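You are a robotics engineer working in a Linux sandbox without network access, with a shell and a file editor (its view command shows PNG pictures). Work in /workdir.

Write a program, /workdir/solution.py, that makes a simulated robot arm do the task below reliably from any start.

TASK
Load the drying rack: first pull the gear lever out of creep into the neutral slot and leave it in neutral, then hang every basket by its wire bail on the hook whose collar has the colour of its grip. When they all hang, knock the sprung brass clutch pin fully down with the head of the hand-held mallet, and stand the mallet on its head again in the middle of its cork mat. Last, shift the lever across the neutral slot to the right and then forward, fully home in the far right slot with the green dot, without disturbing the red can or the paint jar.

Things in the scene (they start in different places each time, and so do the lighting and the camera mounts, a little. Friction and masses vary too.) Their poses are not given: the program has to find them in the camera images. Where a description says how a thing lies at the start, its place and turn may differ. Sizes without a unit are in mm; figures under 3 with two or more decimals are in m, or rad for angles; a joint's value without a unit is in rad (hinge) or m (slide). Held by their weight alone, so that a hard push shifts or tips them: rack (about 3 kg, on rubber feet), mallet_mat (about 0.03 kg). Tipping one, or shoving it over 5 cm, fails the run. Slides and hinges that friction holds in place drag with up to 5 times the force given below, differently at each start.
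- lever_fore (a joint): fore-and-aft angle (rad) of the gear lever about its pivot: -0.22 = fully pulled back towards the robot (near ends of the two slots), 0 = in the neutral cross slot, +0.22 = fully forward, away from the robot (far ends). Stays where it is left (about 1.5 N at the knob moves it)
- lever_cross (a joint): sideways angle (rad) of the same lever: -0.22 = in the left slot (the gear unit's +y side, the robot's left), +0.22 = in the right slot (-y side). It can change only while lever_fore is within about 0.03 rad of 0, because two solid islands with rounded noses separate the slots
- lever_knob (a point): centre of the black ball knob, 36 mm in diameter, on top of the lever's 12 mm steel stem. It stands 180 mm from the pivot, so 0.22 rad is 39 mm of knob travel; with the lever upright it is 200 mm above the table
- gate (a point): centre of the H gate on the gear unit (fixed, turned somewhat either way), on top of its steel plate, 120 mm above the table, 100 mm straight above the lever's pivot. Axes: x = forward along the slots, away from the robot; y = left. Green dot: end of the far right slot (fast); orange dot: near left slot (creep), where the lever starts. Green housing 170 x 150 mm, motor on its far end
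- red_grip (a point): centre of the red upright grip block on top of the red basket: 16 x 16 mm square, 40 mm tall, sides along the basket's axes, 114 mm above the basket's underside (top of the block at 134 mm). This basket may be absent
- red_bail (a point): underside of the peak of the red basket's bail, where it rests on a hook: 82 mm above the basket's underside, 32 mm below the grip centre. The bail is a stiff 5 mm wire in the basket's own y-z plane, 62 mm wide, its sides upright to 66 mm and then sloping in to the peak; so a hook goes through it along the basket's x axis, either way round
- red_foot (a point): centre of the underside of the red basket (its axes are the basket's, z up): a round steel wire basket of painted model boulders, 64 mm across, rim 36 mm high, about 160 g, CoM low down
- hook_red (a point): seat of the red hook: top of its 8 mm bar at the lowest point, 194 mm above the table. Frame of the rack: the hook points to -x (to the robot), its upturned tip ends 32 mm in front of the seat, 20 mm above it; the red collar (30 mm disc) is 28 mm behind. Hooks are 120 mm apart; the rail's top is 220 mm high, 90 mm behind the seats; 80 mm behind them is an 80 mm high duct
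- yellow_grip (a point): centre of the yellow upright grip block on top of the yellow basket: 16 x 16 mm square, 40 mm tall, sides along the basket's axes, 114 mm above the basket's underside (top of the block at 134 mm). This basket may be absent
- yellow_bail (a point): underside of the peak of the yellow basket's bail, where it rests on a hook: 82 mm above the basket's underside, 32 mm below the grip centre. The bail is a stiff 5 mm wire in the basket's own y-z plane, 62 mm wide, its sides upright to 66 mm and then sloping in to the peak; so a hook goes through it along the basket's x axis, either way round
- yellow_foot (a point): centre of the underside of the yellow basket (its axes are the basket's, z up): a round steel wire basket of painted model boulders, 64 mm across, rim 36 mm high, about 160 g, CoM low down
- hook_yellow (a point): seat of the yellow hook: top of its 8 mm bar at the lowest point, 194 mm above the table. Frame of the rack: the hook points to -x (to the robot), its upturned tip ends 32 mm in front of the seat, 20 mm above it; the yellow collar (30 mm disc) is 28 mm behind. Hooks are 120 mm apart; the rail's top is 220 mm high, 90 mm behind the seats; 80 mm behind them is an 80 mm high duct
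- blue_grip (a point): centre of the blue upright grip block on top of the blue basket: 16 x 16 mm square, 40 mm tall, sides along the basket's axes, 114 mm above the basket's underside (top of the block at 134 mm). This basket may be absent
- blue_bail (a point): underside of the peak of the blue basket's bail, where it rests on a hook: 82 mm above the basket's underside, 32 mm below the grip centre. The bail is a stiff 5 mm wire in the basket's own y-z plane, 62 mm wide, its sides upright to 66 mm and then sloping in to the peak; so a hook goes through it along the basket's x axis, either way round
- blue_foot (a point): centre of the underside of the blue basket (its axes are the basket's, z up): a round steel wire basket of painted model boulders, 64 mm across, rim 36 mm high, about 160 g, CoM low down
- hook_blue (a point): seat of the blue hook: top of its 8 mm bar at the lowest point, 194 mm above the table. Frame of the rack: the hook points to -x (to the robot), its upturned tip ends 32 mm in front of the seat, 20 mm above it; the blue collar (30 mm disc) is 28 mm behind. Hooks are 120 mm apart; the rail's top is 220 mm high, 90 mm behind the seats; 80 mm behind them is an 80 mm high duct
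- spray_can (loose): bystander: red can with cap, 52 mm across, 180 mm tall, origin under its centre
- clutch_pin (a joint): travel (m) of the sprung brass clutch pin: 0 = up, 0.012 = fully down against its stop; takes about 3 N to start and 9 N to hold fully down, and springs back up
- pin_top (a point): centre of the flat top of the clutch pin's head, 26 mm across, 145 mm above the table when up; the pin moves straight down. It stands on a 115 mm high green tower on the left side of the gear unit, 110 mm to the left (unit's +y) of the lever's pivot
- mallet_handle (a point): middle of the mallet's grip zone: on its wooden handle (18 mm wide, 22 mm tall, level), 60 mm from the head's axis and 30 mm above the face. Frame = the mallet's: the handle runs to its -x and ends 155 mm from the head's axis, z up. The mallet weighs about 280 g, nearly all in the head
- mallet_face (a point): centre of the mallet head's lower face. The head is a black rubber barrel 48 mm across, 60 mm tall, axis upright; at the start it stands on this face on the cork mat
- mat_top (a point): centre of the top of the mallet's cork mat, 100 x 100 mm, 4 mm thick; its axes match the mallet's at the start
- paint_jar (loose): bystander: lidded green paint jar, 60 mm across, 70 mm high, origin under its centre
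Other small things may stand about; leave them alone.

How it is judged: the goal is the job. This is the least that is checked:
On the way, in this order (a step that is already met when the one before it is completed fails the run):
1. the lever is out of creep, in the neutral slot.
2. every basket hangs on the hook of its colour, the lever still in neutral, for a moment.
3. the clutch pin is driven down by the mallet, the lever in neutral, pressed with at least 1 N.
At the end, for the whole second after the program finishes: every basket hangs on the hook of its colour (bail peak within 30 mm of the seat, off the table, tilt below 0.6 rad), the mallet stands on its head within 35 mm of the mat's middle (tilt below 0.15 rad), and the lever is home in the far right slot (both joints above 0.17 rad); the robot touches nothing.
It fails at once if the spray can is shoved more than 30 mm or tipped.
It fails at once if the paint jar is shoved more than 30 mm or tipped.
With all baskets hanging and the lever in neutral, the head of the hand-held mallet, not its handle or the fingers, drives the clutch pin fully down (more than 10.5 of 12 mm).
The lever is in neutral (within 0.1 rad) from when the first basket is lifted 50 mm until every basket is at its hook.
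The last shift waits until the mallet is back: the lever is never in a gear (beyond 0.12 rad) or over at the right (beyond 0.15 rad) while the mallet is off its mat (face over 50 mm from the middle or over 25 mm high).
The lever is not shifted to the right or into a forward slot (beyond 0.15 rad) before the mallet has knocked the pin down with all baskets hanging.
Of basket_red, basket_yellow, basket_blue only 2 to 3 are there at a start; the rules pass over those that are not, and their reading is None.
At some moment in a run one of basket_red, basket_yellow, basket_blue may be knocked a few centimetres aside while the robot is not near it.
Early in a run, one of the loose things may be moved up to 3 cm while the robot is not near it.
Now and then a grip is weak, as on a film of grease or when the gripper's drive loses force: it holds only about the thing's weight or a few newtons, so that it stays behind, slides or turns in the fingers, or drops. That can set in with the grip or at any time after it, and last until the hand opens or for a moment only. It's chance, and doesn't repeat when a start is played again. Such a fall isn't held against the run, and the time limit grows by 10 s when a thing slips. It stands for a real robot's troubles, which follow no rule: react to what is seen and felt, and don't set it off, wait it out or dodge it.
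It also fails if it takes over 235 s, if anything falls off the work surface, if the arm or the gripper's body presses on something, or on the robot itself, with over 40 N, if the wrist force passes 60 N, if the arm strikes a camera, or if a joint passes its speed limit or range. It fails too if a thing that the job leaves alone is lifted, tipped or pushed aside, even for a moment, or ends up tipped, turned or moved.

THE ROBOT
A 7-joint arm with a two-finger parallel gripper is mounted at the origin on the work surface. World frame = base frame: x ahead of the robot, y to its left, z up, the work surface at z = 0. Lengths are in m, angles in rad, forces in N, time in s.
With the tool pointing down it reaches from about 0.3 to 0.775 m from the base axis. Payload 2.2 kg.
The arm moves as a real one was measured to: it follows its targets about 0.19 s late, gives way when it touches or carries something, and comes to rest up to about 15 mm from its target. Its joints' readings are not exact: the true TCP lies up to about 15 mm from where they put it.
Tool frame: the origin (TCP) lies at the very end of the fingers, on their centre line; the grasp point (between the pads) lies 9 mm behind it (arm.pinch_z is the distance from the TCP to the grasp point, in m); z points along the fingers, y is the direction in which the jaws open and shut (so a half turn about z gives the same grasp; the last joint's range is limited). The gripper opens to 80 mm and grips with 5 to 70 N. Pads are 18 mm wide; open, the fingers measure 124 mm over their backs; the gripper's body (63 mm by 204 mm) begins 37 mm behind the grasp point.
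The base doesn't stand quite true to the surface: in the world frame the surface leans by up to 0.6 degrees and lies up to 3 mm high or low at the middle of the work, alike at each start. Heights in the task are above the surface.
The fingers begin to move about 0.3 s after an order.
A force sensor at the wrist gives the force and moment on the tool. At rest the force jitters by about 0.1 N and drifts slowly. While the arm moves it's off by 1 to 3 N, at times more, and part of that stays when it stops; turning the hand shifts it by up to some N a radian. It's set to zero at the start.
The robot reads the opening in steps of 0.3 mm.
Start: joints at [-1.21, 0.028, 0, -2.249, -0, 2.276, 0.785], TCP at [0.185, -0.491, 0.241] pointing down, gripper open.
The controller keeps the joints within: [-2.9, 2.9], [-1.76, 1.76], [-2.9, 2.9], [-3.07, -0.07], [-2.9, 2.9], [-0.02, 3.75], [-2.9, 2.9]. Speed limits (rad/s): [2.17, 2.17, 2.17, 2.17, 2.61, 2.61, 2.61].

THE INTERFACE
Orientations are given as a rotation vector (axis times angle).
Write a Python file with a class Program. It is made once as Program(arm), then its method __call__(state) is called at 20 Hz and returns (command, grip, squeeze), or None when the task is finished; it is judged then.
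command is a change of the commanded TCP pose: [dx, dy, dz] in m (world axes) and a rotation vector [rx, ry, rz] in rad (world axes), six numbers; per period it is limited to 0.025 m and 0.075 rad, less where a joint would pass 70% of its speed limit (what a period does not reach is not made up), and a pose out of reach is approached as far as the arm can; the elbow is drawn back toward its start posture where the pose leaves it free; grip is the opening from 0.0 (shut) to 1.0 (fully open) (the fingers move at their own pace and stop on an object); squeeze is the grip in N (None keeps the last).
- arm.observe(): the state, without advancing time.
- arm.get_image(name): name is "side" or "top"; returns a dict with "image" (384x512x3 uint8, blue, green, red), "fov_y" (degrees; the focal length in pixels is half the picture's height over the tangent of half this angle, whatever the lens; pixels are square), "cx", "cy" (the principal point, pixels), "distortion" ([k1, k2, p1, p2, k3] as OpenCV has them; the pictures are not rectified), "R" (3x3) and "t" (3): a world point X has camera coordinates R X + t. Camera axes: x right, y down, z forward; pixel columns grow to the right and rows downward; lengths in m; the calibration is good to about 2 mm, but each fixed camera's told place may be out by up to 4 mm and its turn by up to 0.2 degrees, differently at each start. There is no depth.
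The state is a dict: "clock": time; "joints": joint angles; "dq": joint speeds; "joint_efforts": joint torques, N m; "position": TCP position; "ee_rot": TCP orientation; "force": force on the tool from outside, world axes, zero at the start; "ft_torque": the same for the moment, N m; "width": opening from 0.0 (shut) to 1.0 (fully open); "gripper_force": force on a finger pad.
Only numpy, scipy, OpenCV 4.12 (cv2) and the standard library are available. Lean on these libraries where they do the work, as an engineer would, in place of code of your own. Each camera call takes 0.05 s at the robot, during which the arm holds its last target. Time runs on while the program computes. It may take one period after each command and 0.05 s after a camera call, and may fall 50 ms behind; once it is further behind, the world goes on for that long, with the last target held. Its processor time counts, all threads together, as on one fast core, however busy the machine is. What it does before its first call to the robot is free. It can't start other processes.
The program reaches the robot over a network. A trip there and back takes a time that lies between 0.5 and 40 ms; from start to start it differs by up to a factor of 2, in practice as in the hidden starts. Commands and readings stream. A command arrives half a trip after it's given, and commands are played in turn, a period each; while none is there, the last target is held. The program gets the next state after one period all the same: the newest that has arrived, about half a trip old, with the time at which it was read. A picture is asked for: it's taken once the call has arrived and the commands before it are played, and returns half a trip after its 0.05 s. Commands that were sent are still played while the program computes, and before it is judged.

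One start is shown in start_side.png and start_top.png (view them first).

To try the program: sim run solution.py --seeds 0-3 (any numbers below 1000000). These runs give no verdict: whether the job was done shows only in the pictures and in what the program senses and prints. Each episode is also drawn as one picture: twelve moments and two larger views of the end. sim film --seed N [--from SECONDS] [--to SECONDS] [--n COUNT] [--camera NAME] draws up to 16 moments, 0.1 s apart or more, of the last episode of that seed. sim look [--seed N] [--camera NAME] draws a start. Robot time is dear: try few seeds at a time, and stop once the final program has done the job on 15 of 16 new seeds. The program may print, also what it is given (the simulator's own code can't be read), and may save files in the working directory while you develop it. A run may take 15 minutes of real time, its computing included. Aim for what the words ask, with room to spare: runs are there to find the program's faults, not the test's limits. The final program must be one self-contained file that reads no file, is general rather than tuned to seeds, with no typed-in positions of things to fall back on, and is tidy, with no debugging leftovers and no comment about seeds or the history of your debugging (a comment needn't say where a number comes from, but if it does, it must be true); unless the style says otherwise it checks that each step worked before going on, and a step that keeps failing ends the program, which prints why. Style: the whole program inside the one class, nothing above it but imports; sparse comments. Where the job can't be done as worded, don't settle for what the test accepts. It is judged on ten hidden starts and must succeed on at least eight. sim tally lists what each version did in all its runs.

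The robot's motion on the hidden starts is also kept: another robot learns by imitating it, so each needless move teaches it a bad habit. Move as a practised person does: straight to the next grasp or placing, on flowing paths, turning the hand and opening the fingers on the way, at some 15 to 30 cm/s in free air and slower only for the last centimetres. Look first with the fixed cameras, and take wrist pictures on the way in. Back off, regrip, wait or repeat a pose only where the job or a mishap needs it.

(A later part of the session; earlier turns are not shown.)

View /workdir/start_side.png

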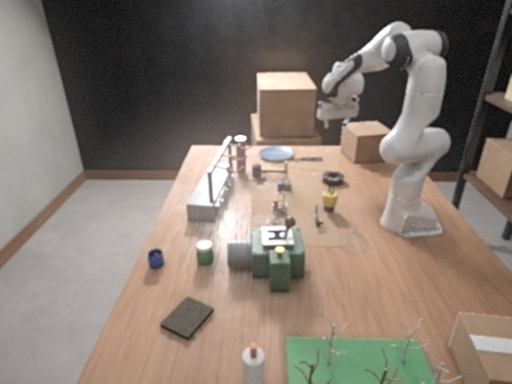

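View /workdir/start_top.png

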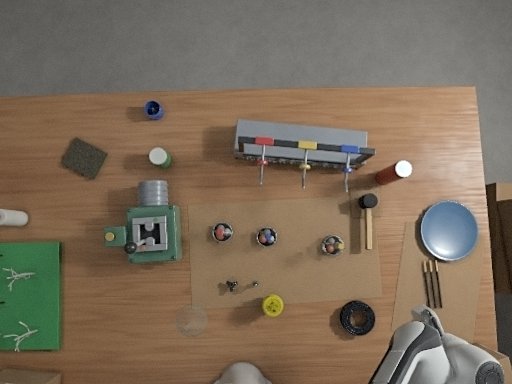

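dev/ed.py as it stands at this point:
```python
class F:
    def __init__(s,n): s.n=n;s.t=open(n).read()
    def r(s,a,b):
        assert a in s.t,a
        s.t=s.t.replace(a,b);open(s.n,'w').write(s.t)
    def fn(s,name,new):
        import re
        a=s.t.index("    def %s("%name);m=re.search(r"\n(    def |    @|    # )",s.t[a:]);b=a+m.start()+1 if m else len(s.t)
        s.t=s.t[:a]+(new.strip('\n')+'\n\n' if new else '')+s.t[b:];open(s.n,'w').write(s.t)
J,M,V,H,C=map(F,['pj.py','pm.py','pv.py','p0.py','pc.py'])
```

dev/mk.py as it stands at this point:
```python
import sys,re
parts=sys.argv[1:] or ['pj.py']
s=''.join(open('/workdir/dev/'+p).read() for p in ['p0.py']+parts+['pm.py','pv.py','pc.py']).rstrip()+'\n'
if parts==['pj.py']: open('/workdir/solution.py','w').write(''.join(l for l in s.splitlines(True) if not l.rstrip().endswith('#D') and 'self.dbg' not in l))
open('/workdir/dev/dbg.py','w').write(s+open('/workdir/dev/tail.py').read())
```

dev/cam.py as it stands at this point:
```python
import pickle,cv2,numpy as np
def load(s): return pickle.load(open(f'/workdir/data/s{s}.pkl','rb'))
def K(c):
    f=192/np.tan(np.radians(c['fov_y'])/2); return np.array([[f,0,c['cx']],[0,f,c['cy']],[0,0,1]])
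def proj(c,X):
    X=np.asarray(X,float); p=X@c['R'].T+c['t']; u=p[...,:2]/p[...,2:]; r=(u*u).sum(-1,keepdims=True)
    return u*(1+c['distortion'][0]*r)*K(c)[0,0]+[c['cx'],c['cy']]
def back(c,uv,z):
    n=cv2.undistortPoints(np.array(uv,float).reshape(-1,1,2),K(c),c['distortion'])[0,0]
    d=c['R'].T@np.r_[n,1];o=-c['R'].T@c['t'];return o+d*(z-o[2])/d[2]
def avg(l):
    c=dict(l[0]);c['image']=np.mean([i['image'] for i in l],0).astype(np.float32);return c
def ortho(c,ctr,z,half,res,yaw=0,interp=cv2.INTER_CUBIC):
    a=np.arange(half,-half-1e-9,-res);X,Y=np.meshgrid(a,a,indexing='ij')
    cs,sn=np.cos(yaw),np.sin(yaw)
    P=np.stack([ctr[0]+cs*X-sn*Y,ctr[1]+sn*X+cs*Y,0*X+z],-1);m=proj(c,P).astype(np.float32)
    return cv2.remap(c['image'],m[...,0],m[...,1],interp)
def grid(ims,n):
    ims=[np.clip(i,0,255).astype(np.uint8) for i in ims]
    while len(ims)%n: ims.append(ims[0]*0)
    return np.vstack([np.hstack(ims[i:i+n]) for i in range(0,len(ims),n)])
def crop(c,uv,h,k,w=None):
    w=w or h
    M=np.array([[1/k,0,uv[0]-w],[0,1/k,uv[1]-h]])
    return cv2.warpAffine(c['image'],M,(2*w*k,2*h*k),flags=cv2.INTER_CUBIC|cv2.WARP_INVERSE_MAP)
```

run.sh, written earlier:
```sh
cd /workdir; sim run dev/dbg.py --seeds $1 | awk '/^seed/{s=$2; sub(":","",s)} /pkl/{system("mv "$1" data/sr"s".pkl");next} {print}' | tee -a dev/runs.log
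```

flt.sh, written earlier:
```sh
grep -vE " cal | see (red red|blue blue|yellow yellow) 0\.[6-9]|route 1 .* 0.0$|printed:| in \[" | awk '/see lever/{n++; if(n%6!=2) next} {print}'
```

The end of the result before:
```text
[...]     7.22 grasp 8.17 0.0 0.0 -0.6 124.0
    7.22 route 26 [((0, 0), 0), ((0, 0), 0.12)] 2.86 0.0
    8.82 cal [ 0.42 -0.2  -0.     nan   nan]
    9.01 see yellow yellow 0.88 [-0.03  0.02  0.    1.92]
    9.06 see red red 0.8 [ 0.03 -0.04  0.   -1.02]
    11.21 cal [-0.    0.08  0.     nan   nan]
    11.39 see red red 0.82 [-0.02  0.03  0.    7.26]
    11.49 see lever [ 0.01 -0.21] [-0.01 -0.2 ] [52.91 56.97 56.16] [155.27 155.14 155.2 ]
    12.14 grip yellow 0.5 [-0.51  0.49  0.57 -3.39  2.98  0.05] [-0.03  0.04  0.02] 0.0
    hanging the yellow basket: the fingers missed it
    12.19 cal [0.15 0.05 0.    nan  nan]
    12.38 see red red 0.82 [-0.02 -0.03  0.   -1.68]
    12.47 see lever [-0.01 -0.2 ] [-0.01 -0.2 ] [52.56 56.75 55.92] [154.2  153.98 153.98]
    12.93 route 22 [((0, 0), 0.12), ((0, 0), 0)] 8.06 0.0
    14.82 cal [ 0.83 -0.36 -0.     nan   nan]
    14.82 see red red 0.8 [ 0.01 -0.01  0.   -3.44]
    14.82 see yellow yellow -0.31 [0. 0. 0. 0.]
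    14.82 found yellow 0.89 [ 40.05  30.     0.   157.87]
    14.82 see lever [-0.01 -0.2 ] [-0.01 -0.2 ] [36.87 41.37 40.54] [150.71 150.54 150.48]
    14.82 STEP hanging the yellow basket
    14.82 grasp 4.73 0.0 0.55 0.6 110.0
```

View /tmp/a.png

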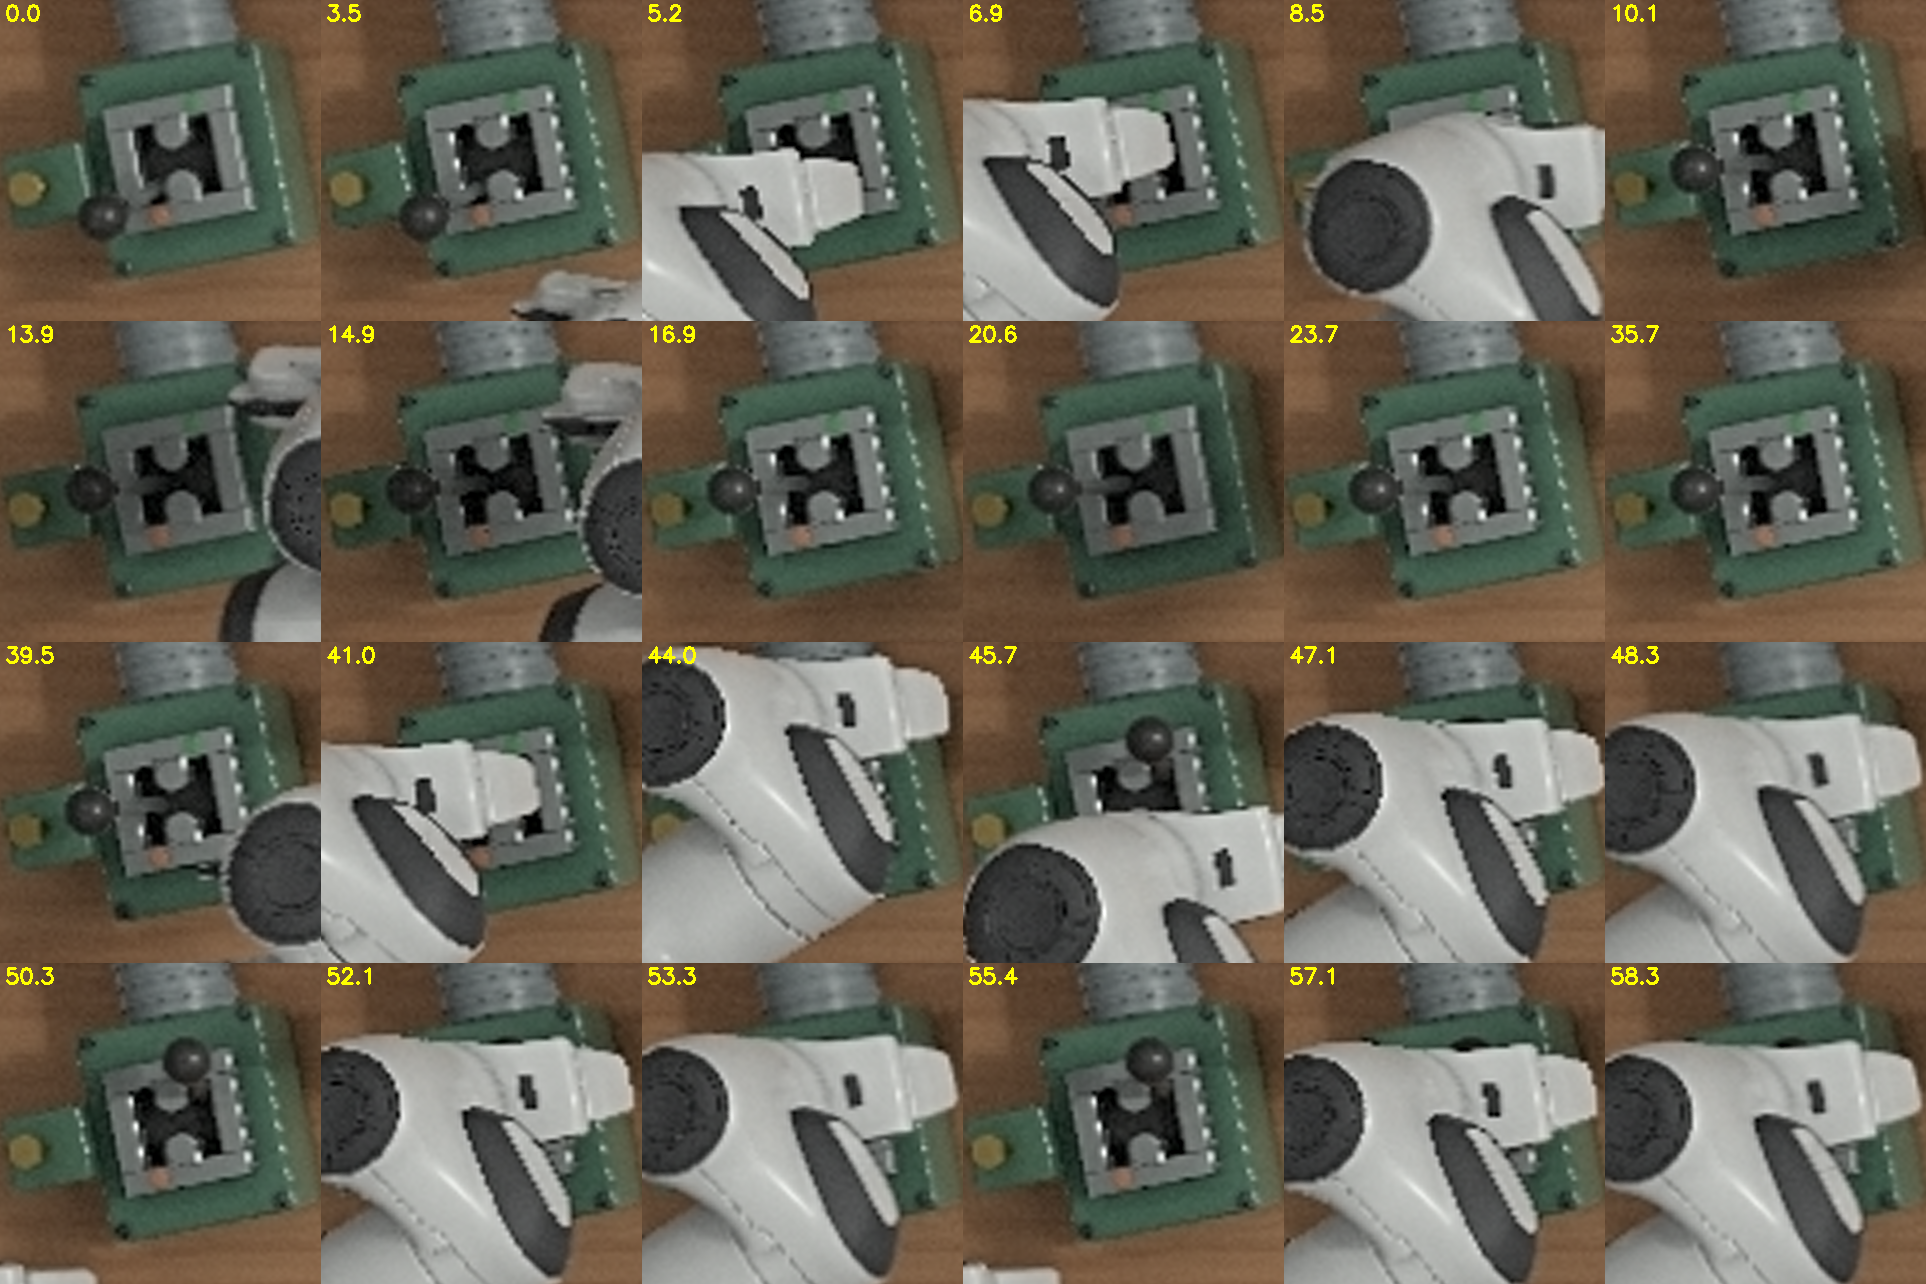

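```bash
cd /workdir/dev; export OMP_NUM_THREADS=1; python3 - <<'E'
from ed import *
J.fn('_follow_lever','''
    def _follow_lever(self, cam):
        gate = self._grid(*[np.linspace(-.24, .24, 49)] * 2)
        gate = gate[(abs(gate[:, 0]) < .06) | (abs(gate[:, 1]) > .13)]
        centres = self._at(self.gear, self._knob(*gate.T))
        turn = np.linspace(0, 2 * np.pi, 24, endpoint=False)
        inner, outer = (self._sample(cam, centres[:, None] + r * np.c_[np.cos(turn), np.sin(turn), 0 * turn])[..., 1]
                        for r in (.0155, .021))
        rim = np.clip(np.log((outer + 5) / (inner + 5)) / .35, -1, 1).mean(1)
        self.log("see lever", self.lever, gate[rim > rim.max() - .03].mean(0), rim.max())  #D
        if rim.max() > .75:
            self.lever = gate[rim > rim.max() - .03].mean(0)
''')
J.r("yield from self._follow_lever(cam)","self._follow_lever(cam)")
V.r('''np.array([np.tan(fore), -np.tan(cross), 1])
        return .18 * stem / np.linalg.norm(stem)''','''np.stack([np.tan(fore), -np.tan(cross), np.ones_like(fore)], -1)
        return .18 * stem / np.linalg.norm(stem, axis=-1, keepdims=True)''')
J.r('''            if self.clock - self.looked > .5 and self.clock - self.seen[name] > .9 and self._shows(name):
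                if np.linalg.norm((place() - self.pose[:4])[:2]) < .22:
''','''            if self.clock - self.looked > .7 and self._shows(name):
                if self.clock - self.seen[name] > 3 or not self._shows(name, .035):
''')
J.r(J.t[J.t.index("        home = self._holding(self.mat, hold)"):J.t.index("    def _knock")],'''        self.load, self.way_out = load, [self._moved(self.target, (0, 0, .02))]
        if self.width > .0205:
            self.held, self.opening = None, .05
            raise self.Mishap("it is not standing on its head")
        if not self.knocked:
            yield from self._knock(load, balls)
        yield from self._stand_mallet()

    def _stand_mallet(self):
        hold = self.load[1]
        home = self._holding(self.mat, hold)
        way_down = [self._moved(home, (0, 0, z)) for z in (.06, .01)]
        route = self._route(way_down, self._obstacles("mallet"), self.load, floor=min(.2, self.target[2] + .03))
        creep = .04 if self.knocked else .08
        if (yield from self._press([*route, self._moved(home, (0, 0, -.015))], 3.5, creep)) is None:
            raise self.Mishap("the mat does not take its weight")
        self.log("mat", (self.pose - home) * 1e3, self.force)  #D
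        if self.pose[2] - home[2] > .018:
            # It has drooped in the fingers: use them as a hinge and rock it back on the head's front edge.
            arm = complex(hold[0] - .024, hold[2] - .004)
            droop = np.angle(arm) - np.pi + np.arcsin(min((self.pose[2] - .004) / abs(arm), .93))
            arc = arm * np.exp(-1j * np.linspace(droop, 0, 5))
            self.squeeze = 5
            yield from self._follow([np.r_[self._at(self.pose, (p.real, 0, p.imag)), home[3:]]
                                     for p in arc[1:] - arc[0]], .05, most=25)
            yield from self._settle(.006)
        self.mallet = np.r_[self._at(self.pose, -hold[:3])[:2], 0, self.pose[3]]
        yield from self._release(.05, [self._moved(self.target, self._attitude(home).apply((-.01, 0, .055)))])

''')
J.r("self.origin, self.way_out = ([threshold, self.target], load), [threshold]","self.origin, self.load, self.way_out = (threshold, self.target), load, [threshold]")
J.fn('_put_back','''
    def _put_back(self):
        threshold, grasp = self.origin
        retreat = self._at((0, 0, 0, self.rack[3]), (-1, 0, 0))
        ahead, _, height = self._within(self.rack, self.pose[:3])
        self.way_out = []
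        if ahead > -.06 and height > .2:
            rise = np.array([0, 0, .264 - height]) * (ahead > -.025)
            self.way_out = [self._moved(self.target, rise + back * retreat) for back in (.015, ahead + .085)]
        route = self._route([threshold, self._moved(grasp, (0, 0, .006))], self._obstacles(self.held), self.load)
        yield from self._press([*route, self._moved(grasp, (0, 0, -.01))], 3, .05)
''')
J.fn('_recover','''
    def _recover(self):
        """Set down or let go, get out of the picture and see where everything is."""
        try:
            self._relax()
            name, gripped = self.held, self.width > .008
            if name in self.baskets and gripped:
                yield from self._put_back()
            elif name == "mallet" and gripped:
                self.way_out = [self._moved(self.target, (0, 0, .03))]
                yield from self._stand_mallet()
            elif name == "mallet":
                self.lost.add(name)
            if self.held or self.width < .04:
                yield from self._release(.06, [])
            clear = self._moved(self.target, self._attitude(self.target).apply((0, 0, .04)))
            if self.target[2] < .15:
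                clear = self._threshold(self.target, self._obstacles(self.wanted))
            self.way_out = [clear] * bool(self.target[2] < .25)
            yield from self._stand_aside()
        except self.Mishap as why:
            print("backing off:", why)
            self._relax()
''')
J.r("def _stand_aside(self, without=None):","def _stand_aside(self):");J.r("self._obstacles(without)), most=25,","self._obstacles()), most=25,")
J.r('''                yield from self._recover()
''','''                yield from self._recover()
                if self.held:
                    yield from self._recover()
                if self.held:
                    raise self.Failed(f"{title}: the load cannot be set down") from why
''')
J.r('''        stroke = yield from self._press([*route, pose(turn, -.04)], 12.5, .055, pose(turn, -.024)[2])
''','''        pads = collections.deque([self.squeeze], 8)

        def check_grip():
            pads.append(self.state["gripper_force"])
            if max(pads) < self.squeeze / 2:
                raise self.Mishap("the grip is too weak to strike")

        stroke = yield from self._press([*route, pose(turn, -.04)], 12.5, .055, pose(turn, -.024)[2], check_grip)
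''')
J.r("creep, bottom=0):","creep, bottom=0, check=None):");J.r("            felt.append(","            if check:\n                check()\n            felt.append(")
J.r("balls, load, floor=.19)","balls, load, floor=.2)")
J.r("self.way_out = [pose(turn, .04)]","self.way_out = [self._moved(self.target, (0, 0, .055))]")
H.r("MALLET = (((0, 0, .034), (.024, .024, .03), .024), ((-.08, 0, .034), (.075, .009, .011), 0))","MALLET = (((0, 0, .026), (.024, .024, .038), .024), ((-.08, 0, .034), (.075, .009, .011), 0))")
E
python3 mk.py; cat > t10.py <<'E'
from cam import *
from dbg import Program
for s in [*range(100,108),0,3,4,11,21,46]:
    D=load('r%d'%s);P=Program(None);P.gear=D['gear'];L=D['L'];o=[]
    P.log=lambda _,a,b,c:o.append('(%.0f %.0f|%.0f)'%(*b*100,c*100))
    for i,(t,n,c) in enumerate(D['pics']):
        P.lever=(-.2,-.2) if t<6 else (.22,.22) if i==len(D['pics'])-1 else (0,-.2);P.eye=c['eye'];P.links=P._frames(L[abs(L[:,0]-t).argmin(),27:])
        if P._shows('knob'): P._follow_lever(dict(c,image=c['image'].astype(np.float32)))
        elif i==len(D['pics'])-1: o.append('hidden')
    print(s,*o)
E
python3 t10.py; python3 dry.py | grep -c .
cp dbg.py keep.py; cat >> dbg.py <<'E'
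B2=Program
class Program(B2):
    def __call__(s,st):
        r=super().__call__(st)
        if s.held=='mallet' and not hasattr(s,'t0'): s.t0=s.clock
        if hasattr(s,'t0') and not s.held: s.t0=1e9
        if r and s.clock>getattr(s,'t0',1e9)+1.8: r=(r[0],r[1],5)
        return r
E
bash run.sh 106 | bash flt.sh | tail -22; ls -t ../pics | head -1
```

```text
100 (-19 -22|83) (-19 -22|81) (-1 -22|94) (-1 -21|95) (-1 -21|93) (-1 -22|87) (-1 -22|93) (-1 -22|85) (-1 -22|85) (-1 -22|89) (22 22|95)
101 (-18 -22|87) (-18 -22|87) (0 -22|88) (0 -22|88) (0 -22|88) (0 -22|89) (0 -22|89) (0 -22|88) (0 -22|88) (0 -22|88) (1 -22|86) (0 -22|87) (0 -22|88) hidden
102 (-17 -23|82) (-18 -22|82) (-1 -22|80) (-0 -22|81) (-1 -22|93) (-1 -22|86) (-1 -22|80) (-1 -22|85) (-1 -22|84) (-1 -22|87) (-0 -22|82) (-1 -22|80) (-1 -22|85) (21 21|100)
103 (-18 -20|85) (-18 -20|85) (1 -22|85) (0 -21|91) (1 -22|86) (1 -22|85) (1 -22|89) (1 -22|87) (1 -21|92) (1 -22|89) (1 -21|90) (0 -22|88) (0 -22|91) (0 -22|90) hidden
104 (-19 -20|100) (-20 -20|100) (-0 -20|100) (-0 -20|100) (-0 -20|100) (-0 -20|99) (-0 -20|100) (-0 -20|99) (-0 -20|100) (-0 -20|100) hidden
105 (-20 -22|91) (-20 -22|91) (0 -22|74) (1 -22|88) (1 -22|84) (0 -22|71) (1 -22|76) (1 -22|70) (0 -22|73) (0 -22|73) (23 22|94) (23 21|93) (23 21|92)
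106 (-20 -22|91) (-20 -22|97) (-1 -24|97) (-1 -23|97) (-1 -22|100) (-1 -22|99) (-1 -22|99) (-1 -22|100) (-1 -24|96) (20 22|89)
107 (-22 -21|89) (-22 -20|89) (0 -21|87) (0 -21|87) (1 -22|86) (1 -22|89) (0 -21|87) (0 -21|87) (0 -21|86) (1 -22|87) (0 -21|85) (0 -21|87) (23 22|100)
0 (-19 -20|86) (-20 -20|89) (1 -20|90) (0 -21|92) (0 -20|90) (-0 -20|80) (0 -20|96) (1 -20|83) (0 -20|93) (1 -20|86) (1 -20|86) (1 -20|84) (0 -20|85) (0 -20|84) (1 -20|87) (1 -20|85) (22 22|99)
3 (-19 -24|81) (-19 -24|82) (1 -21|68) (2 -22|91) (1 -22|69) (1 -21|72) (1 -22|69) (1 -22|69) (1 -22|79) (23 22|85)
4 (-18 -21|86) (-18 -21|86) (2 -22|76) (2 -22|74) (2 -22|77) (2 -22|74) (2 -22|79) (2 -22|76) (2 -22|74) (2 -22|74) (2 -22|76) (2 -22|80) (2 -22|78) (2 -22|79) (2 -22|81) (2 -22|75) (2 -22|75) (2 -21|73) hidden
11 (-18 -21|90) (-18 -21|92) (-1 -22|90) (-1 -22|92) (-1 -22|93) (-1 -22|82) (-1 -22|96) (-1 -22|90) (-0 -22|84) (-0 -22|85) (-0 -22|84) (21 22|88)
21 (-18 -21|90) (-18 -22|90) (-0 -22|84) (1 -21|80) (0 -21|82) (0 -22|86) (0 -21|82) (0 -22|87) (-0 -22|83) (0 -22|85) (0 -22|84) (-0 -22|86) (0 -22|82) (0 -22|84) (1 -22|82) hidden
46 (-20 -20|87) (-20 -20|89) (2 -20|89) (2 -20|91) (2 -20|87) (2 -20|88) (2 -20|92) (1 -21|92) (2 -20|94) (1 -21|92) (2 -20|96) hidden
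48
    13.78 STEP hanging the blue basket
    13.78 grasp 14.56 0.0 0.0 0.0 118.0
    16.35 grip blue 15.59 [-1.02  1.67  2.77  0.35 -0.05  1.66] [-0.45 -0.35 -0.03] 44.85
    19.20 seat [ 0.05 -0.34  2.49  0.59  6.47  3.66] [ 0.41 -0.14  1.19] 15.59
    19.77 STEP using the mallet
    23.21 grip mallet 17.6 [ 0.42 -0.43  1.85 -0.69 -0.52 -1.59] [-1.15 -0.16  1.14] 69.49
    using the mallet: the grip is too weak to strike
    28.01 mat [-0.65 -0.17 56.76  0.87 12.61  0.39] [-2.02  0.15  2.35]
    28.01 WEAK 58 [5.0, 5.0, 5.0, 5.0, 5.0, 5.0, 5.0, 5.0]
    backing off: the hand ran into something
    30.81 mat [ -3.09   1.33  41.83   1.26 -10.42   7.2 ] [-2.85  0.7   4.75]
    35.30 mallet moved [-17.77   2.36   0.    27.05]
    35.30 STEP using the mallet
    38.73 grip mallet 17.6 [ 1.39 -0.87  1.08 -0.06  1.68  0.75] [-1.65  0.12  2.12] 69.05
    44.12 pin 14.42 9.25 [-0.74 -0.18] [-5.68 -4.   12.3 ]
    49.23 mat [-0.17  1.51  3.42 -4.09 -5.21  4.71] [-3.29  2.51  8.49]
    49.80 STEP shifting into gear
    54.93 grip knob 34.95 [ 0.85  0.31  1.48 -0.16 -2.    2.44] [-0.2  -1.23  1.53] 20.0
    56.23 lever [0.01 0.19] [-2.19  6.89  2.11]
    57.28 lever [0.21 0.22] [-5.94  3.32  1.85]
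    Done.
1 run
film_89_106.png
```

```bash
cd /workdir/dev && export OMP_NUM_THREADS=1 && python3 mk.py && wc -l ../solution.py && cat p0.py pj.py
```

```bash
cd /workdir/dev && cat pm.py pc.py
```

```bash
cd /workdir/dev && cat pv.py tail.py run.sh flt.sh mk.py ed.py
```

```text
1152 ../solution.py
import collections
import functools
import itertools

import cv2
import numpy as np
from scipy.interpolate import interp1d
from scipy.ndimage import gaussian_filter1d, maximum_filter
from scipy.optimize import least_squares
from scipy.spatial.transform import Rotation
from scipy.special import expit


class Program:
    """Lever to neutral, baskets onto their hooks, clutch pin down with the mallet, lever home.

    A thing's place is (x, y, z, yaw). A hand pose is the grasp point with yaw, pitch and roll.
    """

    PAINT = {"red": (90, 92, 185), "yellow": (120, 190, 205), "blue": (160, 105, 85)}
    LINKS = ((0, .333, 0), (0, 0, -1), (0, .316, 1), (.0825, 0, 1),
             (-.0825, .384, -1), (0, 0, 1), (.088, 0, 1), (0, .2192, 0))
    # Measured on this arm: joint zeros, the surface's lean and height under the base, marks on the wrist.
    JOINT_ZEROS = (0, 0, .008, -.0063, .028, -.004, 0)
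    SURFACE_LEAN, SURFACE_HEIGHT = (-.0013, .003, 0), .006
    CAP, CAP_SLANT, CAP_RADIUS, LABEL = (0, 0, -.2912), -.237, .0344, (0, .0582, -.1513)
    # Upright prisms about the grasp point: centre, half sizes, corner radius.
    HAND = (((0, .033, .014), (.01, .01, .023), 0), ((0, -.033, .014), (.01, .01, .023), 0),
            ((0, 0, .064), (.02, .103, .027), .008), ((0, 0, .105), (.026, .104, .015), .012),
            ((0, -.045, .13), (.034, .045, .02), 0), ((0, 0, .195), (.046, .046, .085), .046),
            ((-.08, 0, .21), (.07, .1, .055), .04))
    BASKET = (((0, 0, .019), (.034, .034, .019), .034), ((0, 0, .05), (.003, .034, .02), 0))
    MALLET = (((0, 0, .026), (.024, .024, .038), .024), ((-.08, 0, .034), (.075, .009, .011), 0))
    HANGING = .112
    # Leaning back further than this, the wrist is close to singular except near the table.
    LEAN = .33
    FAST, TRIES = .28, 4

    class Failed(Exception):
        """The job cannot go on."""

    class Mishap(Exception):
        """A step went wrong and may be tried again."""

    def __init__(self, arm):
        self.arm = arm
        self.job = self._job()
        self.surface = np.eye(4)
        self.surface[:3] = np.c_[Rotation.from_rotvec(self.SURFACE_LEAN).as_matrix(), (0, 0, self.SURFACE_HEIGHT)]
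        self.base = np.linalg.inv(self.surface)
        # Joint zeros, the top camera's shift and turn, and the age of its pictures.
        self.errors = np.r_[self.JOINT_ZEROS, np.zeros(6), .057]
        self.doubt = np.diag(np.r_[[.002] * 7, [.003] * 3, [.0025] * 3, .008] ** 2)
        self.state = self.target = self.eye = None
        self.trim = self.easy_trim = self.lead = np.zeros(6)
        self.history = []
        self.opening, self.squeeze = .08, 30
        self.hooks, self.footprints, self.thoughts = {}, [], iter(())
        self.hung, self.lost, self.knocked = set(), set(), False
        self.misses = collections.Counter()
        self.held, self.way_out = None, []

    def __call__(self, state):
        self._sense(state)
        try:
            next(self.job)
        except StopIteration:
            return None
        except self.Failed as why:
            print("Stopped:", why)
            return None
        next(self.thoughts, None)
        return self._command(), self.opening / .08, self.squeeze

    # The job

    def _job(self):
        self._survey()
        tries = collections.Counter()
        while step := self._next_step():
            title, action = step
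            tries[title] += 1
            self.log("STEP", title)  #D
            try:
                if tries[title] > self.TRIES:
                    raise self.Failed(f"{title} failed {self.TRIES} times")
                yield from action
            except self.Mishap as why:
                print(f"{title}: {why}")
                yield from self._recover()
                if self.held:
                    yield from self._recover()
                if self.held:
                    raise self.Failed(f"{title}: the load cannot be set down") from why
        print("Done.")

    def _next_step(self):
        left = [colour for colour in self.baskets if colour not in self.hung]
        if (left or not self.knocked) and abs(self.lever[0]) > .07:
            return "shifting to neutral", self._to_neutral()
        if left:
            self.knocked = False
            colour = self._next_basket(left)
            return f"hanging the {colour} basket", self._hang(colour)
        if not self.knocked or not self._mallet_is_home():
            return "using the mallet", self._use_mallet()
        if min(self.lever) < .18:
            return "shifting into gear", self._into_gear()
        return None

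    def _recover(self):
        """Set down or let go, get out of the picture and see where everything is."""
        try:
            self._relax()
            name, gripped = self.held, self.width > .008
            if name in self.baskets and gripped:
                yield from self._put_back()
            elif name == "mallet" and gripped:
                self.way_out = [self._moved(self.target, (0, 0, .03))]
                yield from self._stand_mallet()
            elif name == "mallet":
                self.lost.add(name)
            if self.held or self.width < .04:
                yield from self._release(.06, [])
            clear = self._moved(self.target, self._attitude(self.target).apply((0, 0, .04)))
            if self.target[2] < .15:
                clear = self._threshold(self.target, self._obstacles(self.wanted))
            self.way_out = [clear] * bool(self.target[2] < .25)
            yield from self._stand_aside()
        except self.Mishap as why:
            print("backing off:", why)
            self._relax()

    def _stand_aside(self):
        aside = np.r_[self._at(self.gear, (-.1, .12, .28)), 0, 0, 0]
        things = [name for name in (*self.baskets, "mallet") if name == self.wanted or name in self.lost] or ["knob"]
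        spare = .3 if self.lost else .06
        yield from self._follow(self._route([aside], self._obstacles()), most=25,
                                until=lambda: all(self._shows(name, spare) for name in things))
        yield from self._settle(.015)
        self._look()
        self._digest()

    def _put_back(self):
        threshold, grasp = self.origin
        retreat = self._at((0, 0, 0, self.rack[3]), (-1, 0, 0))
        ahead, _, height = self._within(self.rack, self.pose[:3])
        self.way_out = []
        if ahead > -.06 and height > .2:
            rise = np.array([0, 0, .264 - height]) * (ahead > -.025)
            self.way_out = [self._moved(self.target, rise + back * retreat) for back in (.015, ahead + .085)]
        route = self._route([threshold, self._moved(grasp, (0, 0, .006))], self._obstacles(self.held), self.load)
        yield from self._press([*route, self._moved(grasp, (0, 0, -.01))], 3, .05)

    def _lower(self, depth):
        """Go down until something takes the load's weight; False if nothing does."""
        rest = self.force[2]

        def borne():
            return self.force[2] - rest > 2.2

        if not (yield from self._follow([self._moved(self.target, (0, 0, -depth))], .03, until=borne, most=36)):
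            yield from self._wait(borne, .6)
        self.target[2], self.history = self.pose[2], []
        return borne()

    def _press(self, route, force, creep, bottom=0, check=None):
        """Follow a route down onto something until it pushes back this hard; gives how far it yielded, or None."""
        felt = collections.deque(maxlen=50)

        def push():
            return np.array(felt)[:, 0] - np.median(felt, 0)[0]

        def stop():
            if check:
                check()
            felt.append((self.force[2], self.pose[2]))
            over = np.linalg.norm((self.pose - route[-1])[:2]) < .02 and len(felt) > 15
            return over and (push()[-1] > force or self.pose[2] < bottom)

        if not (yield from self._follow(route, creep=creep, until=stop, most=25)):
            yield from self._wait(stop, .7)
        self.target[2], self.history = self.pose[2], []
        return felt[np.flatnonzero(push() < 2)[-1]][1] - self.pose[2] if push()[-1] > force else None

    def _fetch(self, name, plan):
        """Go to a thing's grasp, taking a fresh look at it on the way and following it if it has moved."""
        def place():
            return self.mallet if name == "mallet" else self.baskets[name]

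        def moved():
            if self.clock - self.looked > .7 and self._shows(name):
                if self.clock - self.seen[name] > 3 or not self._shows(name, .035):
                    self._look(first=name)
            change = place() - aim
            return (name in self.lost or np.linalg.norm(change[:3]) > .005 or abs(self._wrap(change[3])) > .2
                    or self._span(self.rack - rack) > .005)

        self.wanted = name
        for _ in range(self.TRIES):
            if name in self.lost:
                break
            aim, rack = place(), self.rack.copy()
            way_in = plan()
            self.opening = .05
            balls = self._obstacles()
            if not (yield from self._follow(self._route(way_in, balls), until=moved, most=9)):
                self.target = self._moved(self.target, (place() - aim)[:3])
                return
            self.log("replan", name, (place() - aim) * 1e3)  #D
        raise self.Mishap("it is not where it was")

    def _hold(self, place, pose):
        return np.r_[self._within(place, pose[:3]), pose[3] - place[3], pose[4:]]

    def _holding(self, place, hold):
        return np.r_[self._at(place, hold[:3]), place[3] + hold[3], hold[4:]]

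    # Lever

    def _take_knob(self, goal):
        ends = self._at(self.gear, [self._knob(*self.lever), self._knob(*goal)])
        balls = self._obstacles("gear")
        turn = min((0, .4, -.4, .8, -.8, 1.2, -1.2), key=lambda a: .01 * abs(a) - min(
            .025, *self._clearance([(*end, self.gear[3] + a, 0, 0) for end in ends], balls)))
        grasp = np.r_[ends[0], self.gear[3] + turn, 0, 0]
        self.opening, self.wanted = .07, "knob"

        def glance():
            if self.clock - self.looked > 1 and .15 < np.linalg.norm((grasp - self.pose)[:2]) < .25:
                self._look()

        way_in = [self._moved(grasp, (0, 0, .055)), grasp]
        yield from self._follow(self._route(way_in, balls, floor=.25), until=glance)
        yield from self._grip("knob", .036, 20)
        slack = self._attitude(grasp).apply((self.pose - grasp)[:3], inverse=True) * (1, 0, 1)
        self.knob_slack = self._attitude(grasp).apply(slack)

    def _lever_as_felt(self):
        x, y, z = self._within(self.gear, self.pose[:3] - self.knob_slack)
        return np.arctan2((x, -y), z - .02)

    def _shift(self, *stops):
        poses = [np.r_[self._at(self.gear, self._knob(*stop)) + self.knob_slack, self.target[3:]] for stop in stops]
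        yield from self._follow(poses, .09, most=32)

    def _to_neutral(self):
        way = -np.sign(self.lever[0])
        goal = (.025 * way, self.lever[1])
        yield from self._take_knob(goal)
        yield from self._shift(goal)
        yield from self._wait(lambda: way * self._lever_as_felt()[0] > .005, 2)
        self.lever = self._lever_as_felt()
        self.log("lever", self.lever, self.force)  #D
        yield from self._let_go_of_knob()

    def _into_gear(self):
        yield from self._take_knob((.22, .22))
        if len(self.hung) < len(self.baskets) or not self._mallet_is_home():
            raise self.Mishap("a basket or the mallet is out of place")
        if self.lever[0] < .08 or self.lever[1] < 0:
            yield from self._shift((0, self.lever[1]), (0, .04), (0, .225))
            if not (yield from self._wait(lambda: self._lever_as_felt()[1] > .18, 2)):
                raise self.Mishap("the lever does not cross the neutral slot")
            self.log("lever", self._lever_as_felt(), self.force)  #D
        yield from self._shift((.245, .215))
        yield from self._wait(lambda: self._lever_as_felt()[0] > .212, 1.5)
        self.lever = self._lever_as_felt()
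        self.log("lever", self.lever, self.force)  #D
        yield from self._let_go_of_knob()
        back = -.11 * self.target[:3] * (1, 1, 0) / np.hypot(*self.target[:2])
        yield from self._follow(self._route([self._moved(self.way_out[0], back + (0, 0, .02))], self._obstacles()))
        yield from self._settle(.01)
        self._look()
        self._digest()

    def _let_go_of_knob(self):
        self._relax()
        yield from self._release(.06, [self._moved(self.target, (0, 0, .055))])

    # Baskets

    def _on_hook(self, colour, ahead=0, above=0):
        return np.r_[self._at(self.rack, (ahead, self.hooks[colour], self.HANGING + above)), self.rack[3]]

    def _basket_grasp(self, colour, baskets):
        """Cost and pose of the plainest grasp with room at the basket and at its hook.

        Under the hooks the hand leans back, and pinches the grip askew to stay parallel to the rail.
        """
        place, balls = baskets[colour], self._obstacles(colour, baskets)
        hook = self._on_hook(colour, 0, .13)
        below = any(name != colour and np.linalg.norm((other - hook)[:2]) < .07 for name, other in baskets.items())
        yaw = self.rack[3] + self._wrap(place[3] - self.rack[3], np.pi)
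        faces = 0, np.copysign(np.pi / 2, self.rack[3] - yaw)
        for options in ([(0,)] * 3 + [(.118,)],
                        (faces, np.arange(0, .8, .11), np.arange(-.6, .61, .15), (.11, .118, .124))):
            face, lean, skew, height = self._grid(*options).T
            turn, zero = yaw + face + skew, np.zeros(len(face))
            grasps = np.c_[place[:2] - .004 * lean[:, None] * np.c_[np.cos(turn), np.sin(turn)],
                           height, turn, -lean, zero]
            hangs = np.r_[hook, 0, 0] + np.c_[zero, zero, zero, face + .75 * skew, -lean.clip(0, self.LEAN), zero]
            gap = np.minimum(self._clearance(grasps, balls), self._clearance(hangs, balls) + .006)
            steep = (lean - .25).clip(0) * (abs(turn - np.arctan2(place[1], place[0])) + 2 * abs(face))
            cost = (100 * (.015 - gap).clip(0) + 300 * (.007 - gap).clip(0) + 40 * abs(height - .118)
                    + lean + 3 * lean ** 2 + 4 * steep + .5 * abs(face) + abs(skew) + 2 * skew ** 2
                    + 15 * (self._wrist_bend(np.hypot(*place[:2]), height, lean) - 3.55).clip(0))
            best = cost.argmin()
            if cost[best] < .01:
                break
        self.dbg = gap[best] * 1e3, face[best], lean[best], skew[best], height[best] * 1e3
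        return cost[best] + 10 * below, grasps[best]

    @staticmethod
    def _wrist_bend(reach, height, lean):
        """Joint 6 with the arm in one plane."""
        out = reach - .21 * np.sin(lean) - .088 * np.cos(lean)
        down = .333 - height - .21 * np.cos(lean) + .088 * np.sin(lean)
        span, upper, fore = np.hypot(out, down), .3266, .3928
        corner = np.arccos(np.clip((span ** 2 + fore ** 2 - upper ** 2) / (2 * span * fore), -1, 1))
        return np.pi + .212 + lean + corner - np.arctan2(out, down)

    def _threshold(self, grasp, balls):
        """The pose from which to enter a grasp: above it if there is room, else behind it."""
        offsets = (.05 * np.sin(grasp[4]), .05), (-.035, .035), (-.05, .025), (-.07, .025), (-.09, .025)
        options = [np.r_[self._at(grasp, (x, 0, z)), grasp[3], max(grasp[4], -self.LEAN), 0] for x, z in offsets]
        gaps = [self._clearance(np.linspace(grasp, pose, 6), balls) for pose in options]
        return options[np.argmax([min(*gap[1:], gap[0] - .001, gap[-1] - .006, .015) for gap in gaps])]

    def _next_basket(self, left):
        @functools.cache
        def trouble(colour, done):
            return self._basket_grasp(colour, self.baskets | {c: self._on_hook(c) for c in done})[0]

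        def cost(order):
            stops = [self.target, *[p for c in order for p in (self.baskets[c], self._on_hook(c))], self.mallet]
            travel = np.linalg.norm(np.diff([p[:2] for p in stops], axis=0), axis=1).sum()
            return travel + sum(trouble(c, frozenset(order[:i])) for i, c in enumerate(order))

        return min(itertools.permutations(left), key=cost)[0]

    def _hang(self, colour):
        def way_in():
            grasp = self._basket_grasp(colour, self.baskets)[1]
            self.log("grasp", *self.dbg)  #D
            return [self._threshold(grasp, self._obstacles(colour)), grasp]

        def pose(ahead, above):
            return np.r_[self._on_hook(colour, ahead, above + .082)[:3] + from_peak, attitude]

        yield from self._fetch(colour, way_in)
        yield from self._grip(colour, .016, 45)
        place, balls = self.baskets[colour], self._obstacles(colour)
        turn = self.pose[3] - self.rack[3] - self._wrap(place[3] - self.rack[3], np.pi)
        skew = self._wrap(turn, np.pi / 2)
        face, skew = turn - skew, skew * (self.width > .0168)
        slack = self._within(np.r_[place[:3], self.pose[3]], self.pose[:3]) * (1, 0, 1)
        hold = np.r_[self._at((0, 0, 0, face + skew), slack), face + skew, self.pose[4], 0]
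        attitude = self.rack[3] + face + .75 * skew, max(hold[4], -self.LEAN), 0
        from_peak = (Rotation.from_euler("ZYX", attitude) * self._attitude(hold).inv()).apply(hold[:3] - (0, 0, .082))
        load, threshold = (self.BASKET, hold), self._threshold(self.target, balls)
        self.origin, self.load, self.way_out = (threshold, self.target), load, [threshold]
        route = self._route([pose(-.08, .034), pose(-.05, .034)], balls, load, floor=.22)
        yield from self._follow([*route, pose(-.024, .033), pose(0, .02), pose(0, .006)], creep=.07, most=9)
        self.log("in", (self.pose - self.target) * 1e3, self.force)  #D
        if not (yield from self._lower(.016)):
            raise self.Mishap("the hook does not take its weight")
        self.log("seat", (self.pose - pose(0, 0)) * 1e3, self.force, self.width * 1e3)  #D
        self.baskets[colour], self.misses[colour] = self._on_hook(colour), 0
        self.hung.add(colour)
        off = (0, 0, .04) if abs(face) > 1 else (-.04, 0, .015)
        yield from self._release(.045, [np.r_[self._at(self.target, off), self.target[3:]]])

    # Mallet

    def _mallet_is_home(self):
        return "mallet" not in self.lost and np.linalg.norm((self.mallet - self.mat)[:2]) < .022

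    def _use_mallet(self):
        def way_in():
            options = [(reach, lean) for reach in (.055, .07, .085) for lean in (0, .2, .4)]
            grasps = [self._holding(self.mallet, np.array([-reach, 0, .033, 0, -lean, 0])) for reach, lean in options]
            gap = self._clearance(grasps, self._obstacles("mallet"))
            grasp = grasps[np.argmin(100 * (.02 - gap).clip(0) + np.dot(options, (30, 1)))]
            self.log("grasp", gap * 1e3)  #D
            return [self._moved(grasp, self._attitude(grasp).apply((-.01, 0, .055))), grasp]

        yield from self._fetch("mallet", way_in)
        if len(self.hung) < len(self.baskets):
            raise self.Mishap("a basket is off its hook")
        yield from self._grip("mallet", .018, 70)
        hold = self._hold(self.mallet, self.pose) * (1, 0, 1, 0, 1, 0)
        load, balls = (self.MALLET, hold), self._obstacles("mallet")
        self.load, self.way_out = load, [self._moved(self.target, (0, 0, .02))]
        if self.width > .0205:
            self.held, self.opening = None, .05
            raise self.Mishap("it is not standing on its head")
        if not self.knocked:
            yield from self._knock(load, balls)
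        yield from self._stand_mallet()

    def _stand_mallet(self):
        hold = self.load[1]
        home = self._holding(self.mat, hold)
        way_down = [self._moved(home, (0, 0, z)) for z in (.06, .01)]
        route = self._route(way_down, self._obstacles("mallet"), self.load, floor=min(.2, self.target[2] + .03))
        creep = .04 if self.knocked else .08
        if (yield from self._press([*route, self._moved(home, (0, 0, -.015))], 3.5, creep)) is None:
            raise self.Mishap("the mat does not take its weight")
        self.log("mat", (self.pose - home) * 1e3, self.force)  #D
        if self.pose[2] - home[2] > .018:
            # It has drooped in the fingers: use them as a hinge and rock it back on the head's front edge.
            arm = complex(hold[0] - .024, hold[2] - .004)
            droop = np.angle(arm) - np.pi + np.arcsin(min((self.pose[2] - .004) / abs(arm), .93))
            arc = arm * np.exp(-1j * np.linspace(droop, 0, 5))
            self.squeeze = 5
            yield from self._follow([np.r_[self._at(self.pose, (p.real, 0, p.imag)), home[3:]]
                                     for p in arc[1:] - arc[0]], .05, most=25)
            yield from self._settle(.006)
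        self.mallet = np.r_[self._at(self.pose, -hold[:3])[:2], 0, self.pose[3]]
        yield from self._release(.05, [self._moved(self.target, self._attitude(home).apply((-.01, 0, .055)))])

    def _knock(self, load, balls):
        def pose(turn, above):
            return self._holding(np.r_[self._at(self.gear, (0, .11, .141 + above)), self.mat[3] + turn], load[1])

        turns = np.arange(-1, 1.01, .1)
        gap = self._clearance([pose(a, -.015) for a in turns], balls)
        turn = turns[np.argmin(100 * (.02 - gap).clip(0) + abs(turns))]
        route = self._route([pose(turn, .04), pose(turn, .012)], balls, load, floor=.2)
        pads = collections.deque([self.squeeze], 8)

        def check_grip():
            pads.append(self.state["gripper_force"])
            if max(pads) < self.squeeze / 2:
                raise self.Mishap("the grip is too weak to strike")

        stroke = yield from self._press([*route, pose(turn, -.04)], 12.5, .055, pose(turn, -.024)[2], check_grip)
        depth = pose(turn, 0)[2] - self.pose[2]
        self.log("pin", stroke and stroke * 1e3, depth * 1e3, (self.pose - self.target)[:2] * 1e3, self.force)  #D
        self.knocked = stroke is not None and (stroke > .005 or .009 < depth < .017)
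        self.way_out = [self._moved(self.target, (0, 0, .055))]

    # Keeping track of the scene

    def _survey(self):
        cam = self._picture()
        self.eye = cam["eye"]
        self.rack, self.hooks = self._find_rack(cam)
        self.gear, self.lever = self._find_gear(cam)
        self.footprints = [(self.rack, (.135, 0), (.085, .2)), (self.gear, (.04, 0), (.14, .085)),
                           (self.gear, (0, .13), (.07, .07))]
        self.can, self.mallet = self._find_can(cam), self._find_mallet(cam)
        if self.can is None or self.mallet is None:
            raise self.Failed("the spray can or the mallet is not in sight")
        self.mat = self._find_mat(cam, self.mallet)
        found = sorted((self._fit_basket(cam, spot) for spot in self._basket_spots(cam)), key=lambda f: f[0])
        self.baskets = {colour: place for match, colour, place in found if match > .55}
        if len(self.baskets) < 2:
            raise self.Failed("fewer than two baskets are in sight")
        self.looked, self.seen = self.clock, dict.fromkeys([*self.baskets, "mallet"], self.clock)
        self.log("scene", self.lever, {c: self._within(self.rack, p[:3])[:2] for c, p in self.baskets.items()})  #D

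    def _look(self, skip=None, first=None):
        """Take a picture; it is worked through piece by piece while the arm goes on."""
        self._digest()
        cam, state = self._picture(), self.arm.observe()
        names = [name for name in (*self.baskets, "mallet", "knob", "can") if name != skip and self._shows(name)]
        plates = [c for c, y in self.hooks.items() if self._in_view(self._at(self.rack, (.09, y, .22)), .03)]
        self.looked = self.clock
        self.thoughts = self._study(cam, state, plates, sorted(names, key=lambda name: name != first))

    def _digest(self):
        collections.deque(self.thoughts, 0)

    def _shows(self, name, spare=0):
        if name == "mallet":
            return all(self._in_view(self._at(self.mallet, (x, 0, .05)), .03 + spare) for x in (0, -.07, -.14))
        if name == "knob":
            return self._in_view(self._at(self.gear, self._knob(*self.lever)), .03 + spare)
        place, height = (self.can, .14) if name == "can" else (self.baskets[name], .05)
        return self._in_view(self._at(place, (0, 0, height)), .04 + spare)

    def _in_view(self, point, radius):
        """Whether the arm, taken as balls on its links, leaves this spot open to the top camera."""
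        parts = ((2, (0, -.15, 0), .08), (4, (0, 0, 0), .11), (5, (0, 0, -.3), .07), (5, (0, .02, -.2), .065),
                 (5, (0, .07, -.1), .05), (5, (0, .07, 0), .06), (5, (0, 0, 0), .06), (8, (0, 0, -.26), .05),
                 (8, (0, 0, -.17), .05), (8, (0, .07, -.11), .045), (8, (0, -.07, -.09), .035), (8, (0, 0, -.06), .04))
        centres = np.array([self.links[link][:3] @ (*at, 1) for link, at, _ in parts]) - self.eye
        sight = point - self.eye
        scale = sight[2] / centres[:, 2]
        apart = np.linalg.norm(centres * scale[:, None] - sight, axis=1)
        return bool(np.all(apart - scale * [size for *_, size in parts] > radius))

    def _study(self, cam, state, plates, names):
        self._calibrate(cam, state)
        yield
        self._follow_rack(cam, plates)
        for name in names:
            yield
            if name == "knob":
                self._follow_lever(cam)
            elif name == "can":
                can = self._find_can(cam)
                if can is not None and np.linalg.norm(can - self.can) < .06:
                    self.can = can
            else:
                found = yield from (self._follow_mallet(cam) if name == "mallet" else self._follow_basket(cam, name))
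                self.lost = self.lost - {name} if found else self.lost | {name}
                self.seen[name] = state["clock"]

    def _follow_rack(self, cam, colours):
        shifts = {}
        for colour in colours:
            last = self._at(self.rack, (.09, self.hooks[colour], 0))
            shifts.update({self.hooks[colour]: spot[:3] - last for spot in self._plates(cam, colour)[::-1]
                           if np.linalg.norm(spot[:3] - last) < .045})
        if len(shifts) > 1:
            guess = self._moved(self.rack, np.median(list(shifts.values()), 0))
            place = self._fit(cam, lambda: self._rack_shapes(shifts), guess, (0, 1, 3))[0]
            if self._span(place - self.rack) > .003:
                self.log("rack moved", (place - self.rack) * 1e3)  #D
                self.rack[:] = place

    def _follow_lever(self, cam):
        gate = self._grid(*[np.linspace(-.24, .24, 49)] * 2)
        gate = gate[(abs(gate[:, 0]) < .06) | (abs(gate[:, 1]) > .13)]
        centres = self._at(self.gear, self._knob(*gate.T))
        turn = np.linspace(0, 2 * np.pi, 24, endpoint=False)
        inner, outer = (self._sample(cam, centres[:, None] + r * np.c_[np.cos(turn), np.sin(turn), 0 * turn])[..., 1]
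                        for r in (.0155, .021))
        rim = np.clip(np.log((outer + 5) / (inner + 5)) / .35, -1, 1).mean(1)
        self.log("see lever", self.lever, gate[rim > rim.max() - .03].mean(0), rim.max())  #D
        if rim.max() > .75:
            self.lever = gate[rim > rim.max() - .03].mean(0)

    def _follow_mallet(self, cam):
        dropped = "mallet" in self.lost
        place = self._find_mallet(cam, [self.mallet * (1, 1, 0, 0)])
        if place is None or np.linalg.norm((place - self.mallet)[:2]) > .006:
            yield
            place = self._find_mallet(cam)
            self.log("mallet moved", None if place is None else (place - self.mallet) * 1e3)  #D
        if place is None or not dropped and np.linalg.norm((place - self.mallet)[:2]) > .06:
            return not dropped
        if not self.hung and np.linalg.norm((place - self.mallet)[:2]) > .006:
            self.mat = self._find_mat(cam, self.mat, self.mat + place - self.mallet)
        self.mallet = place
        return True

    def _follow_basket(self, cam, colour):
        hung = colour in self.hung
        last = self._on_hook(colour) if hung else self.baskets[colour]
        match, seen, place = self._fit_basket(cam, last, 2)
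        self.log("see", colour, seen, match, (place - last) * 1e3)  #D
        if seen == colour and match > .6 and np.linalg.norm((place - last)[:2]) < (.025 if hung else .004):
            self.baskets[colour], self.misses[colour] = last if hung else place, 0
            return True
        # A swinging basket fits badly, but still fills the space under its hook.
        swinging = hung and np.mean(self._contents(cam, last)[1] < .25) > .3
        yield
        spots = sorted(self._basket_spots(cam), key=lambda spot: np.linalg.norm((spot - last)[:2]))
        for spot in spots[:1 if swinging else None]:
            yield
            match, seen, place = self._fit_basket(cam, spot)
            if seen == colour and match > (.72 if swinging else .52):
                self.log("found", colour, match, (place - last) * 1e3)  #D
                self.baskets[colour] = place
                self.hung.discard(colour)
                return True
        if not swinging:
            self.misses[colour] += 1
            if self.misses[colour] > 2:
                self.hung.discard(colour)
        return colour in self.hung
```

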